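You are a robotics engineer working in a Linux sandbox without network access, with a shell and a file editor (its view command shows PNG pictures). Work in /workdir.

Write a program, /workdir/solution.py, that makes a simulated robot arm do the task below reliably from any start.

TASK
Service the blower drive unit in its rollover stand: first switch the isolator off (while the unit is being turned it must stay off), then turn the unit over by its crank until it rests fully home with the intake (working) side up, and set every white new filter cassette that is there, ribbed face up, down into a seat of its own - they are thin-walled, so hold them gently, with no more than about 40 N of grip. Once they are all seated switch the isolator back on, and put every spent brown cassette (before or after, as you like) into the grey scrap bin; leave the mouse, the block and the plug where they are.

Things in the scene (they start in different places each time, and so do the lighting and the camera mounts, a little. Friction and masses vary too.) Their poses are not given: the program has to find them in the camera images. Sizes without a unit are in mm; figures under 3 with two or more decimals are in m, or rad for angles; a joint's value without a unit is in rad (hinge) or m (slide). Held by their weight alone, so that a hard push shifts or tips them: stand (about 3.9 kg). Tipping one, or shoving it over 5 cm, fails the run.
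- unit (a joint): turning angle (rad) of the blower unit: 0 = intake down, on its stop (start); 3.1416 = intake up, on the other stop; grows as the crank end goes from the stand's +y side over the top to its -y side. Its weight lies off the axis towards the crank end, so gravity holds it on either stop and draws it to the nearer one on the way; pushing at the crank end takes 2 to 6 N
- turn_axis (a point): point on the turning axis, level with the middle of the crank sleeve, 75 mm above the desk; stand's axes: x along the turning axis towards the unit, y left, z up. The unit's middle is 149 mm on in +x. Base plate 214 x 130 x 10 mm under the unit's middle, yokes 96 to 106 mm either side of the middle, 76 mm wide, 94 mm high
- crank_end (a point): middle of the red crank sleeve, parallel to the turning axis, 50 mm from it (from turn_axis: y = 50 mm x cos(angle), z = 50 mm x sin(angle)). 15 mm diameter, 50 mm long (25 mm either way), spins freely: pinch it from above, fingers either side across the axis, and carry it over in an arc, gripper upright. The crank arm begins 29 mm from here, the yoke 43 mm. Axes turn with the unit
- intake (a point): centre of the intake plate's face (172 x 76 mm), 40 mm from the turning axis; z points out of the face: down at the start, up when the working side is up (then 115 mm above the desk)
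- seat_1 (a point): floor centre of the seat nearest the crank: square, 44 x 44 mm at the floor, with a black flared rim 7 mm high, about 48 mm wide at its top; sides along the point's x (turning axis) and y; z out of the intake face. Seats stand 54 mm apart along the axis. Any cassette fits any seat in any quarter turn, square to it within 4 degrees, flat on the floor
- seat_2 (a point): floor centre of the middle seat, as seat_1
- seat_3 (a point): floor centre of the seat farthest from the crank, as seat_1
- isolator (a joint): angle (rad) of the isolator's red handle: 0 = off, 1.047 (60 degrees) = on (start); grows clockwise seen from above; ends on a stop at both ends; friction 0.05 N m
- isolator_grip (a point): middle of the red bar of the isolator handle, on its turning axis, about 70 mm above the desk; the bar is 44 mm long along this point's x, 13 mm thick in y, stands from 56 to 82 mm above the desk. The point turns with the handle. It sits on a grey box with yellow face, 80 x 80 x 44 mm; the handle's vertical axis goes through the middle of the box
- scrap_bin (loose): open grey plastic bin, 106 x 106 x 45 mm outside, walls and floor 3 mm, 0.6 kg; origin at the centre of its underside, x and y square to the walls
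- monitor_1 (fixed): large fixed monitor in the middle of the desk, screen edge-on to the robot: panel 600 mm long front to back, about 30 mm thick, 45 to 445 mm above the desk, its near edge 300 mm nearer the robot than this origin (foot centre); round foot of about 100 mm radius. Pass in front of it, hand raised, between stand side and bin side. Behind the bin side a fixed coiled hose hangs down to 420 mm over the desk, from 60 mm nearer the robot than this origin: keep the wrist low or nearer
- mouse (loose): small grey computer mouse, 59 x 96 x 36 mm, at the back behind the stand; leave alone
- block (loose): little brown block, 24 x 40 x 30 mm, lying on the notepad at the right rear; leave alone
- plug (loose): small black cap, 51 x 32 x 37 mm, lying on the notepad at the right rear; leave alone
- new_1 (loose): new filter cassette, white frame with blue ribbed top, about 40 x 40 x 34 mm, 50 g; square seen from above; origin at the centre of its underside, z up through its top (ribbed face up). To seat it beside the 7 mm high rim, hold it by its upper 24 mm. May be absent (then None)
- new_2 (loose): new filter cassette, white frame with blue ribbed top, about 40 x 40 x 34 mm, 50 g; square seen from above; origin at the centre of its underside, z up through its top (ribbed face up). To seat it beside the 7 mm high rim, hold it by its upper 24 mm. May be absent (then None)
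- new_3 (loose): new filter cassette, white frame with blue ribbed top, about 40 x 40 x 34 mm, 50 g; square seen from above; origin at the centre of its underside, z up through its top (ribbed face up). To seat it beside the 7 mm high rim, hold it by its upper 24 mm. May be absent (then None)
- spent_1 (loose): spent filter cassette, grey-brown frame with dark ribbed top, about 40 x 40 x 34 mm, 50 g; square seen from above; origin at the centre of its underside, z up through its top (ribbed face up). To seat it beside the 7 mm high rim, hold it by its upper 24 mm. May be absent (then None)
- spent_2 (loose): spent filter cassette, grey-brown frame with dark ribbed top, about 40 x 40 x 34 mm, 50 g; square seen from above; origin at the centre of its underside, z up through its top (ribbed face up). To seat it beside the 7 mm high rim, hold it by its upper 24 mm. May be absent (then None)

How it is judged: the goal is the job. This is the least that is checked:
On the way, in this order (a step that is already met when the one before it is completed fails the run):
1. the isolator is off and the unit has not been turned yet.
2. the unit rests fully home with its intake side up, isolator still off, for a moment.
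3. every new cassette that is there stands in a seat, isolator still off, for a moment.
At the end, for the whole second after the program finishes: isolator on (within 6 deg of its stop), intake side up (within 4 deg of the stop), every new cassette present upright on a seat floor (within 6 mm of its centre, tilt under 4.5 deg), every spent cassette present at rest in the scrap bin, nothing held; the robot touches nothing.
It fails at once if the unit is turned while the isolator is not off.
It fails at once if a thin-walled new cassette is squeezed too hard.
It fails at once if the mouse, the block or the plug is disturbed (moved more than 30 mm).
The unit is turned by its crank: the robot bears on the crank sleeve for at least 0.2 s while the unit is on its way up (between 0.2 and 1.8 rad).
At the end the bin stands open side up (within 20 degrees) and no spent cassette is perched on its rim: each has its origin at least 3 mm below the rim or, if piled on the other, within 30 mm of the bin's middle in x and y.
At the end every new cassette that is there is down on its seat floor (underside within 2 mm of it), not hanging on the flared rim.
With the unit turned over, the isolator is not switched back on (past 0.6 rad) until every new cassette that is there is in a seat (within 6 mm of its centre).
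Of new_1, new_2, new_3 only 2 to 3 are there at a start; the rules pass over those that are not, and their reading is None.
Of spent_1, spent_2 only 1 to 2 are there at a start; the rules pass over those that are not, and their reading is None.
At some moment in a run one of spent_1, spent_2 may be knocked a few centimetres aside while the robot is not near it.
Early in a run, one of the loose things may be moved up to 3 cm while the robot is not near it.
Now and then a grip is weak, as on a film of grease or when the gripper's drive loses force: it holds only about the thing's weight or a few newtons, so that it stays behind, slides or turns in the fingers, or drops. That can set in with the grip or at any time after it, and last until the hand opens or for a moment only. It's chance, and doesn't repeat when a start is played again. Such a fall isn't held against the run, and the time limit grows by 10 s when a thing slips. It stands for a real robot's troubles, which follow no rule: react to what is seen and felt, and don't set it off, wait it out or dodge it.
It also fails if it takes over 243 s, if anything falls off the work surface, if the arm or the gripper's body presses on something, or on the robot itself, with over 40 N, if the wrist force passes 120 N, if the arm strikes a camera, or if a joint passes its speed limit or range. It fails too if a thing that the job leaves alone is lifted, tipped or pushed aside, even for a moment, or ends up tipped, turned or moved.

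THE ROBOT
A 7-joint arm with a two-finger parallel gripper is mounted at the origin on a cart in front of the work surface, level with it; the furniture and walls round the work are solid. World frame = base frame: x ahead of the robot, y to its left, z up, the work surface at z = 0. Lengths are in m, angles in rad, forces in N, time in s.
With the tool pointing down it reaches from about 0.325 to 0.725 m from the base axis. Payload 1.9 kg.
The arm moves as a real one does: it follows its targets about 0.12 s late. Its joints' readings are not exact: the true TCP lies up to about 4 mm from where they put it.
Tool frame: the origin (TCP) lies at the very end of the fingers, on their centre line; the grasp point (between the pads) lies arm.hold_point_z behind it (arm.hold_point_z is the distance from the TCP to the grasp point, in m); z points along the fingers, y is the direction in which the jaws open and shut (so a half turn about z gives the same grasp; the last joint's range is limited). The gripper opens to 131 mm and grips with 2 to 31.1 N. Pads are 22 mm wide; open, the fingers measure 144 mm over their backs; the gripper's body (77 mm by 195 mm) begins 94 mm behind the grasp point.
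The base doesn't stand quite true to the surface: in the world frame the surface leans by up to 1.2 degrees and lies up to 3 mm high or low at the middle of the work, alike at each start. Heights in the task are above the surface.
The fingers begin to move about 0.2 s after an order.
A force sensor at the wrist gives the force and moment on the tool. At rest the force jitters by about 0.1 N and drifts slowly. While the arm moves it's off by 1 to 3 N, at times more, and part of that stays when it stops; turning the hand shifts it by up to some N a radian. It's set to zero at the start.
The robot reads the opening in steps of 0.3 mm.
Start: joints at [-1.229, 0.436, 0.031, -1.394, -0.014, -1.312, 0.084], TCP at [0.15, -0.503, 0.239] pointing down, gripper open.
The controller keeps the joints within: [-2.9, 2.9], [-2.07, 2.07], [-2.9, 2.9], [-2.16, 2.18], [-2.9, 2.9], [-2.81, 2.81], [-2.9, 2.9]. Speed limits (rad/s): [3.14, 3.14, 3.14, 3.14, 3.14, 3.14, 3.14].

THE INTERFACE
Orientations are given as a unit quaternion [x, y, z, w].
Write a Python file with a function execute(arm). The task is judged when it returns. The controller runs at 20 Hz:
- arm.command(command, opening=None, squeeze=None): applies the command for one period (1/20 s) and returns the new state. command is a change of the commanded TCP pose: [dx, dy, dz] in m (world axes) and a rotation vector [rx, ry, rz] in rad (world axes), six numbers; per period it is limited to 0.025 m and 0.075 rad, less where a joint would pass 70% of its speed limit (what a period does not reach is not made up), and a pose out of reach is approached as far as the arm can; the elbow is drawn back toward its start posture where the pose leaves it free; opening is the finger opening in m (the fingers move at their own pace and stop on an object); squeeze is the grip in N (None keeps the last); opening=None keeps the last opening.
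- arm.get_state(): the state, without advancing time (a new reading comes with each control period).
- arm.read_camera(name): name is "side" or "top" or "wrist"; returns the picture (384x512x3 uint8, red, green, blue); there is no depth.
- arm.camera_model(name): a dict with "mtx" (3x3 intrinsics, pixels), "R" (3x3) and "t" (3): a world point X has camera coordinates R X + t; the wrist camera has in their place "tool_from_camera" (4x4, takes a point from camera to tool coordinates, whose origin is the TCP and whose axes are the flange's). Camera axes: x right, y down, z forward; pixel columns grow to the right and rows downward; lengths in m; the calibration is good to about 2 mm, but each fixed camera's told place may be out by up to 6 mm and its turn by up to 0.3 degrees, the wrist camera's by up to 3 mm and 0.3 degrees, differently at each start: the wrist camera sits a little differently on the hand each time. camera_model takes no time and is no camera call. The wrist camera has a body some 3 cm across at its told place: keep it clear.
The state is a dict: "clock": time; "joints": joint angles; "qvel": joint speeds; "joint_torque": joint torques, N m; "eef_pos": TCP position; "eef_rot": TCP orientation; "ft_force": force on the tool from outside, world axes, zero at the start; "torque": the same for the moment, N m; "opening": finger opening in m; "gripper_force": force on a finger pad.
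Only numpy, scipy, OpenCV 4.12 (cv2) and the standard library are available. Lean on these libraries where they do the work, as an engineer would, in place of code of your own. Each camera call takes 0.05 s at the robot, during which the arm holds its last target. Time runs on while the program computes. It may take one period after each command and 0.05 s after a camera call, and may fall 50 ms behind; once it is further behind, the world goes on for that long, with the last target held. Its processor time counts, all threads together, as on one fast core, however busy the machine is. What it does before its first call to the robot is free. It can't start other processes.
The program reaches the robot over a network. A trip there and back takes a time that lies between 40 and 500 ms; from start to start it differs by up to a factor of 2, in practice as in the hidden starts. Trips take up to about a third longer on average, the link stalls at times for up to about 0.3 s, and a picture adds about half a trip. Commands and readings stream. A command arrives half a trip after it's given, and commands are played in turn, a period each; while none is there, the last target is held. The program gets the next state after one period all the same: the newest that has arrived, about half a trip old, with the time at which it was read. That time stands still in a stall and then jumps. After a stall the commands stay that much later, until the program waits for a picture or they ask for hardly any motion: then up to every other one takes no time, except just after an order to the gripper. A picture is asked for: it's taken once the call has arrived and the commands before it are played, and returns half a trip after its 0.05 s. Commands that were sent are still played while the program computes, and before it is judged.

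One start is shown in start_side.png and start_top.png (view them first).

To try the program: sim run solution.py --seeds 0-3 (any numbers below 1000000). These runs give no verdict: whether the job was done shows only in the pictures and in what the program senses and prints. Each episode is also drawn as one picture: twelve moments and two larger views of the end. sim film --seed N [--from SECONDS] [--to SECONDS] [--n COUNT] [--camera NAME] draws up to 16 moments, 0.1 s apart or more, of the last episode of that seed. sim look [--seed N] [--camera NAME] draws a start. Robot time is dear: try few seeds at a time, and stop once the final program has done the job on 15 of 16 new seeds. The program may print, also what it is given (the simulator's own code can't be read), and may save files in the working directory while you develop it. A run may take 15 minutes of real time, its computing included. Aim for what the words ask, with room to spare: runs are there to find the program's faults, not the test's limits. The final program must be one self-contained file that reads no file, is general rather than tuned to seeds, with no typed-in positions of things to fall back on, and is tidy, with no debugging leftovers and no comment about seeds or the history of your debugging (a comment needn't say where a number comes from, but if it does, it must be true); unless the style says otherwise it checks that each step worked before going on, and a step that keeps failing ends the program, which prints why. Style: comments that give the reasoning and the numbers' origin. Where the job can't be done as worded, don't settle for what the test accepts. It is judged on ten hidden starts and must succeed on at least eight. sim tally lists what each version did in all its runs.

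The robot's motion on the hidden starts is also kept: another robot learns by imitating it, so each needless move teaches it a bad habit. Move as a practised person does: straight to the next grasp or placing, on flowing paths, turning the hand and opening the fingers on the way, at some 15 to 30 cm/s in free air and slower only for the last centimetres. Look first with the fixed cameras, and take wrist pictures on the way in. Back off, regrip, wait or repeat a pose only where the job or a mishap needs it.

View /workdir/start_side.png

View /workdir/start_top.png

```bash
cd /workdir; ls -la; sim --help; sim run --help; sim film --help; sim look --help; nproc; python3 -V; python3 -c "import scipy,numpy,cv2;print(scipy.__version__,numpy.__version__,cv2.__version__)"; pip list 2>/dev/null
```

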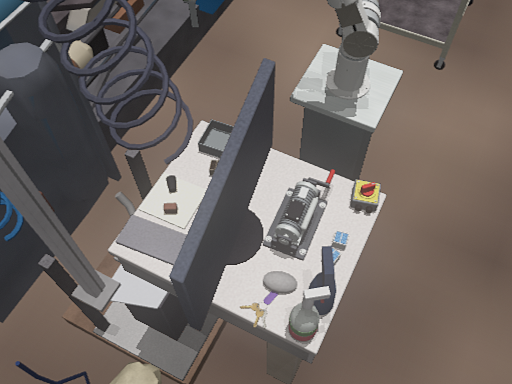

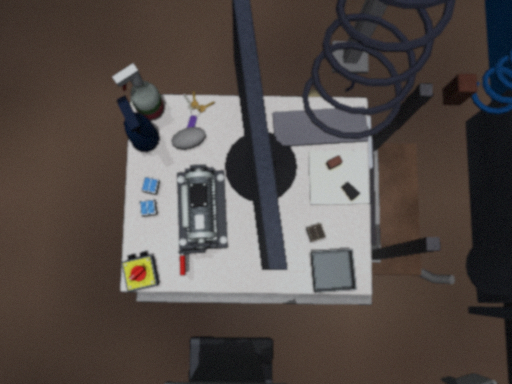

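```text
total 552
drwxr-xr-x  3 agent agent   4096 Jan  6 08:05 .
drwxr-xr-x 23 root  root    4096 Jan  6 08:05 ..
drwxr-xr-x  2 agent agent   4096 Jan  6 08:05 pics
-rw-r--r--  1 agent agent 255633 Jan  1  1970 start_side.png
-rw-r--r--  1 agent agent 294600 Jan  1  1970 start_top.png
usage: sim [-h] {run,look,film,tally} ...

positional arguments:
  {run,look,film,tally}

options:
  -h, --help            show this help message and exit
usage: sim run [-h] [--seeds SEEDS] [--film] program

positional arguments:
  program

options:
  -h, --help     show this help message and exit
  --seeds SEEDS
  --film
usage: sim film [-h] [--seed SEED] [--from START] [--to STOP] [--n N]
                [--camera CAMERA]

options:
  -h, --help       show this help message and exit
  --seed SEED
  --from START
  --to STOP
  --n N
  --camera CAMERA
usage: sim look [-h] [--seed SEED] [--camera CAMERA]

options:
  -h, --help       show this help message and exit
  --seed SEED
  --camera CAMERA
4
Python 3.13.15
1.16.1 2.3.5 4.12.0
```

```bash
cd /workdir; for s in 0 1 2 3; do sim look --seed $s; done; sim look --seed 0 --camera wrist;  sim look --seed 0 --camera top; ls -la . pics; sim tally
```

```text
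picture: /workdir/pics/look_1.png
picture: /workdir/pics/look_2.png
picture: /workdir/pics/look_3.png
picture: /workdir/pics/look_4.png
picture: /workdir/pics/look_5.png
picture: /workdir/pics/look_6.png
.:
total 552
drwxr-xr-x  3 agent agent   4096 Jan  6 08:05 .
drwxr-xr-x 23 root  root    4096 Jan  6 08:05 ..
drwxr-xr-x  2 agent agent   4096 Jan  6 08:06 pics
-rw-r--r--  1 agent agent 255633 Jan  1  1970 start_side.png
-rw-r--r--  1 agent agent 294600 Jan  1  1970 start_top.png

pics:
total 1628
drwxr-xr-x 2 agent agent   4096 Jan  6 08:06 .
drwxr-xr-x 3 agent agent   4096 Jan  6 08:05 ..
-rw-r--r-- 1 agent agent 263610 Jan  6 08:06 look_1.png
-rw-r--r-- 1 agent agent 266598 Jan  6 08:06 look_2.png
-rw-r--r-- 1 agent agent 265210 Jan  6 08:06 look_3.png
-rw-r--r-- 1 agent agent 261858 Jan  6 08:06 look_4.png
-rw-r--r-- 1 agent agent 297292 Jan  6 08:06 look_5.png
-rw-r--r-- 1 agent agent 293413 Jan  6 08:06 look_6.png
no runs yet
```

```bash
cd /workdir; python3 -c "
import cv2,numpy as np
im=[cv2.imread(f'pics/look_{i}.png') for i in range(1,7)]
print([i.shape for i in im])
cv2.imwrite('m.png',np.vstack([np.hstack(im[:3]),np.hstack(im[3:])]))"
```

View /workdir/m.png

```text
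[(384, 512, 3), (384, 512, 3), (384, 512, 3), (384, 512, 3), (384, 512, 3), (384, 512, 3)]
```

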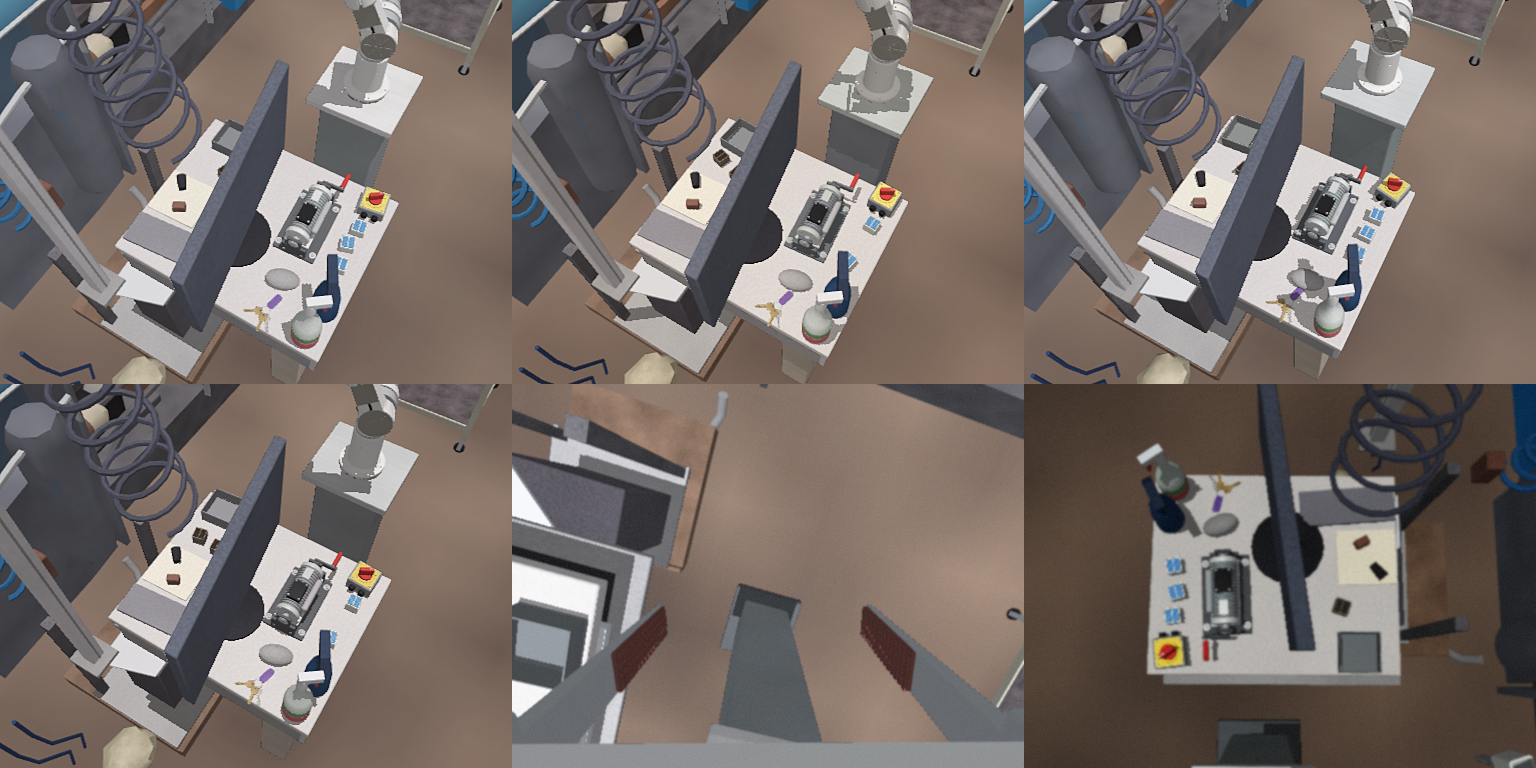

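```bash
cd /workdir; mkdir -p d; cat > probe.py <<'E'
import numpy as np, cv2, pickle, time, os
def execute(arm):
    np.set_printoptions(precision=4,suppress=True)
    print(arm.get_state(), arm.hold_point_z, [a for a in dir(arm) if a[0]!='_'])
    D={}
    for n in ('top','side','wrist'):
        m=arm.camera_model(n); print(n,m)
        D[n]=(m,[arm.read_camera(n) for _ in range(1)]); print(arm.get_state()['clock'])
    D['s']=arm.get_state()
    k=len(os.listdir('d'))
    pickle.dump(D,open(f'd/p{time.time():.3f}.pkl','wb'))
E
sim run probe.py --seeds 0-1; ls d pics
```

```text
seed 0: ran (1.67 s)
  peaks (forces smoothed over 0.04 s; joint_speed as a share of its limit): {'wrist_N': 0.15, 'joint_speed': 0.0}
  printed:
    {'clock': 0.0, 'joints': array([-1.229 ,  0.4449,  0.033 , -1.3939, -0.0117, -1.3125,  0.0837]), 'qvel': array([-0.0043, -0.0052, -0.0043,  0.0041, -0.0004,  0.0047,  0.0004]), 'joint_torque': array([ -0.5482, -24.4364,  -1.8041,   9.6856,  -0.671 ,   0.0148,
             0.0517]), 'eef_pos': array([ 0.1513, -0.5022,  0.2335]), 'eef_rot': array([ 0.8021, -0.5971, -0.0032, -0.0037]), 'ft_force': array([0., 0., 0.]), 'torque': array([-0.0025, -0.0016, -0.0037]), 'gripper_force': 0.0, 'opening': 0.131127} 0.0115 ['IKError', 'camera_model', 'command', 'get_state', 'hold_point_z', 'read_camera']
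    top {'mtx': array([[513.7701,   0.    , 244.0505],
           [  0.    , 513.7701, 197.7095],
           [  0.    ,   0.    ,   1.    ]]), 'R': array([[ 0.0026, -1.    , -0.0029],
           [-0.9845, -0.0021, -0.1752],
           [ 0.1752,  0.0034, -0.9845]]), 't': array([-0.0365,  0.6218,  1.2786])}
    0.1
    side {'mtx': array([[515.029 ,   0.    , 263.0957],
           [  0.    , 515.029 , 193.6869],
           [  0.    ,   0.    ,   1.    ]]), 'R': array([[-0.5   ,  0.866 , -0.0106],
           [ 0.7527,  0.4285, -0.4999],
           [-0.4283, -0.2579, -0.866 ]]), 't': array([ 0.3541, -0.3834,  1.8081])}
    0.2083
    wrist {'mtx': array([[278.7531,   0.    , 254.2484],
           [  0.    , 278.7531, 193.7947],
           [  0.    ,   0.    ,   1.    ]]), 'tool_from_camera': array([[ 0.0001, -0.9708, -0.24  ,  0.0707],
           [ 1.    , -0.0001,  0.0007,  0.0016],
           [-0.0007, -0.24  ,  0.9708, -0.1772],
           [ 0.    ,  0.    ,  0.    ,  1.    ]])}
    0.35
seed 1: ran (1.64 s)
  peaks (forces smoothed over 0.04 s; joint_speed as a share of its limit): {'wrist_N': 0.15, 'joint_speed': 0.0}
  printed:
    {'clock': 0.0, 'joints': array([-1.229 ,  0.4449,  0.0329, -1.3939, -0.0117, -1.3125,  0.0837]), 'qvel': array([-0.0038, -0.0041,  0.0014,  0.0067, -0.    ,  0.0025,  0.0013]), 'joint_torque': array([ -0.5407, -24.3802,  -1.7771,   9.7525,  -0.6209,   0.0364,
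             0.0509]), 'eef_pos': array([ 0.1513, -0.5022,  0.2335]), 'eef_rot': array([ 0.8021, -0.5971, -0.0032, -0.0037]), 'ft_force': array([0., 0., 0.]), 'torque': array([ 0.0037, -0.0085,  0.0025]), 'gripper_force': 0.0, 'opening': 0.131127} 0.0115 ['IKError', 'camera_model', 'command', 'get_state', 'hold_point_z', 'read_camera']
    top {'mtx': array([[513.7701,   0.    , 244.0505],
           [  0.    , 513.7701, 197.7095],
           [  0.    ,   0.    ,   1.    ]]), 'R': array([[-0.0192, -0.9998, -0.0014],
           [-0.9884,  0.0192, -0.1509],
           [ 0.1509, -0.0015, -0.9885]]), 't': array([-0.0408,  0.5903,  1.2889])}
    0.0917
    side {'mtx': array([[515.029 ,   0.    , 263.0957],
           [  0.    , 515.029 , 193.6869],
           [  0.    ,   0.    ,   1.    ]]), 'R': array([[-0.5019,  0.8649, -0.0111],
           [ 0.7522,  0.4301, -0.4992],
           [-0.4269, -0.2589, -0.8664]]), 't': array([ 0.3623, -0.3876,  1.8362])}
    0.2
    wrist {'mtx': array([[278.7531,   0.    , 254.2484],
           [  0.    , 278.7531, 193.7947],
           [  0.    ,   0.    ,   1.    ]]), 'tool_from_camera': array([[ 0.0001, -0.9708, -0.24  ,  0.0707],
           [ 1.    , -0.0001,  0.0007,  0.0016],
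           [-0.0007, -0.24  ,  0.9708, -0.1772],
           [ 0.    ,  0.    ,  0.    ,  1.    ]])}
    0.325
2 run
d:
p1799222824.867.pkl
p1799222824.884.pkl

pics:
look_1.png
look_2.png
look_3.png
look_4.png
look_5.png
look_6.png
```

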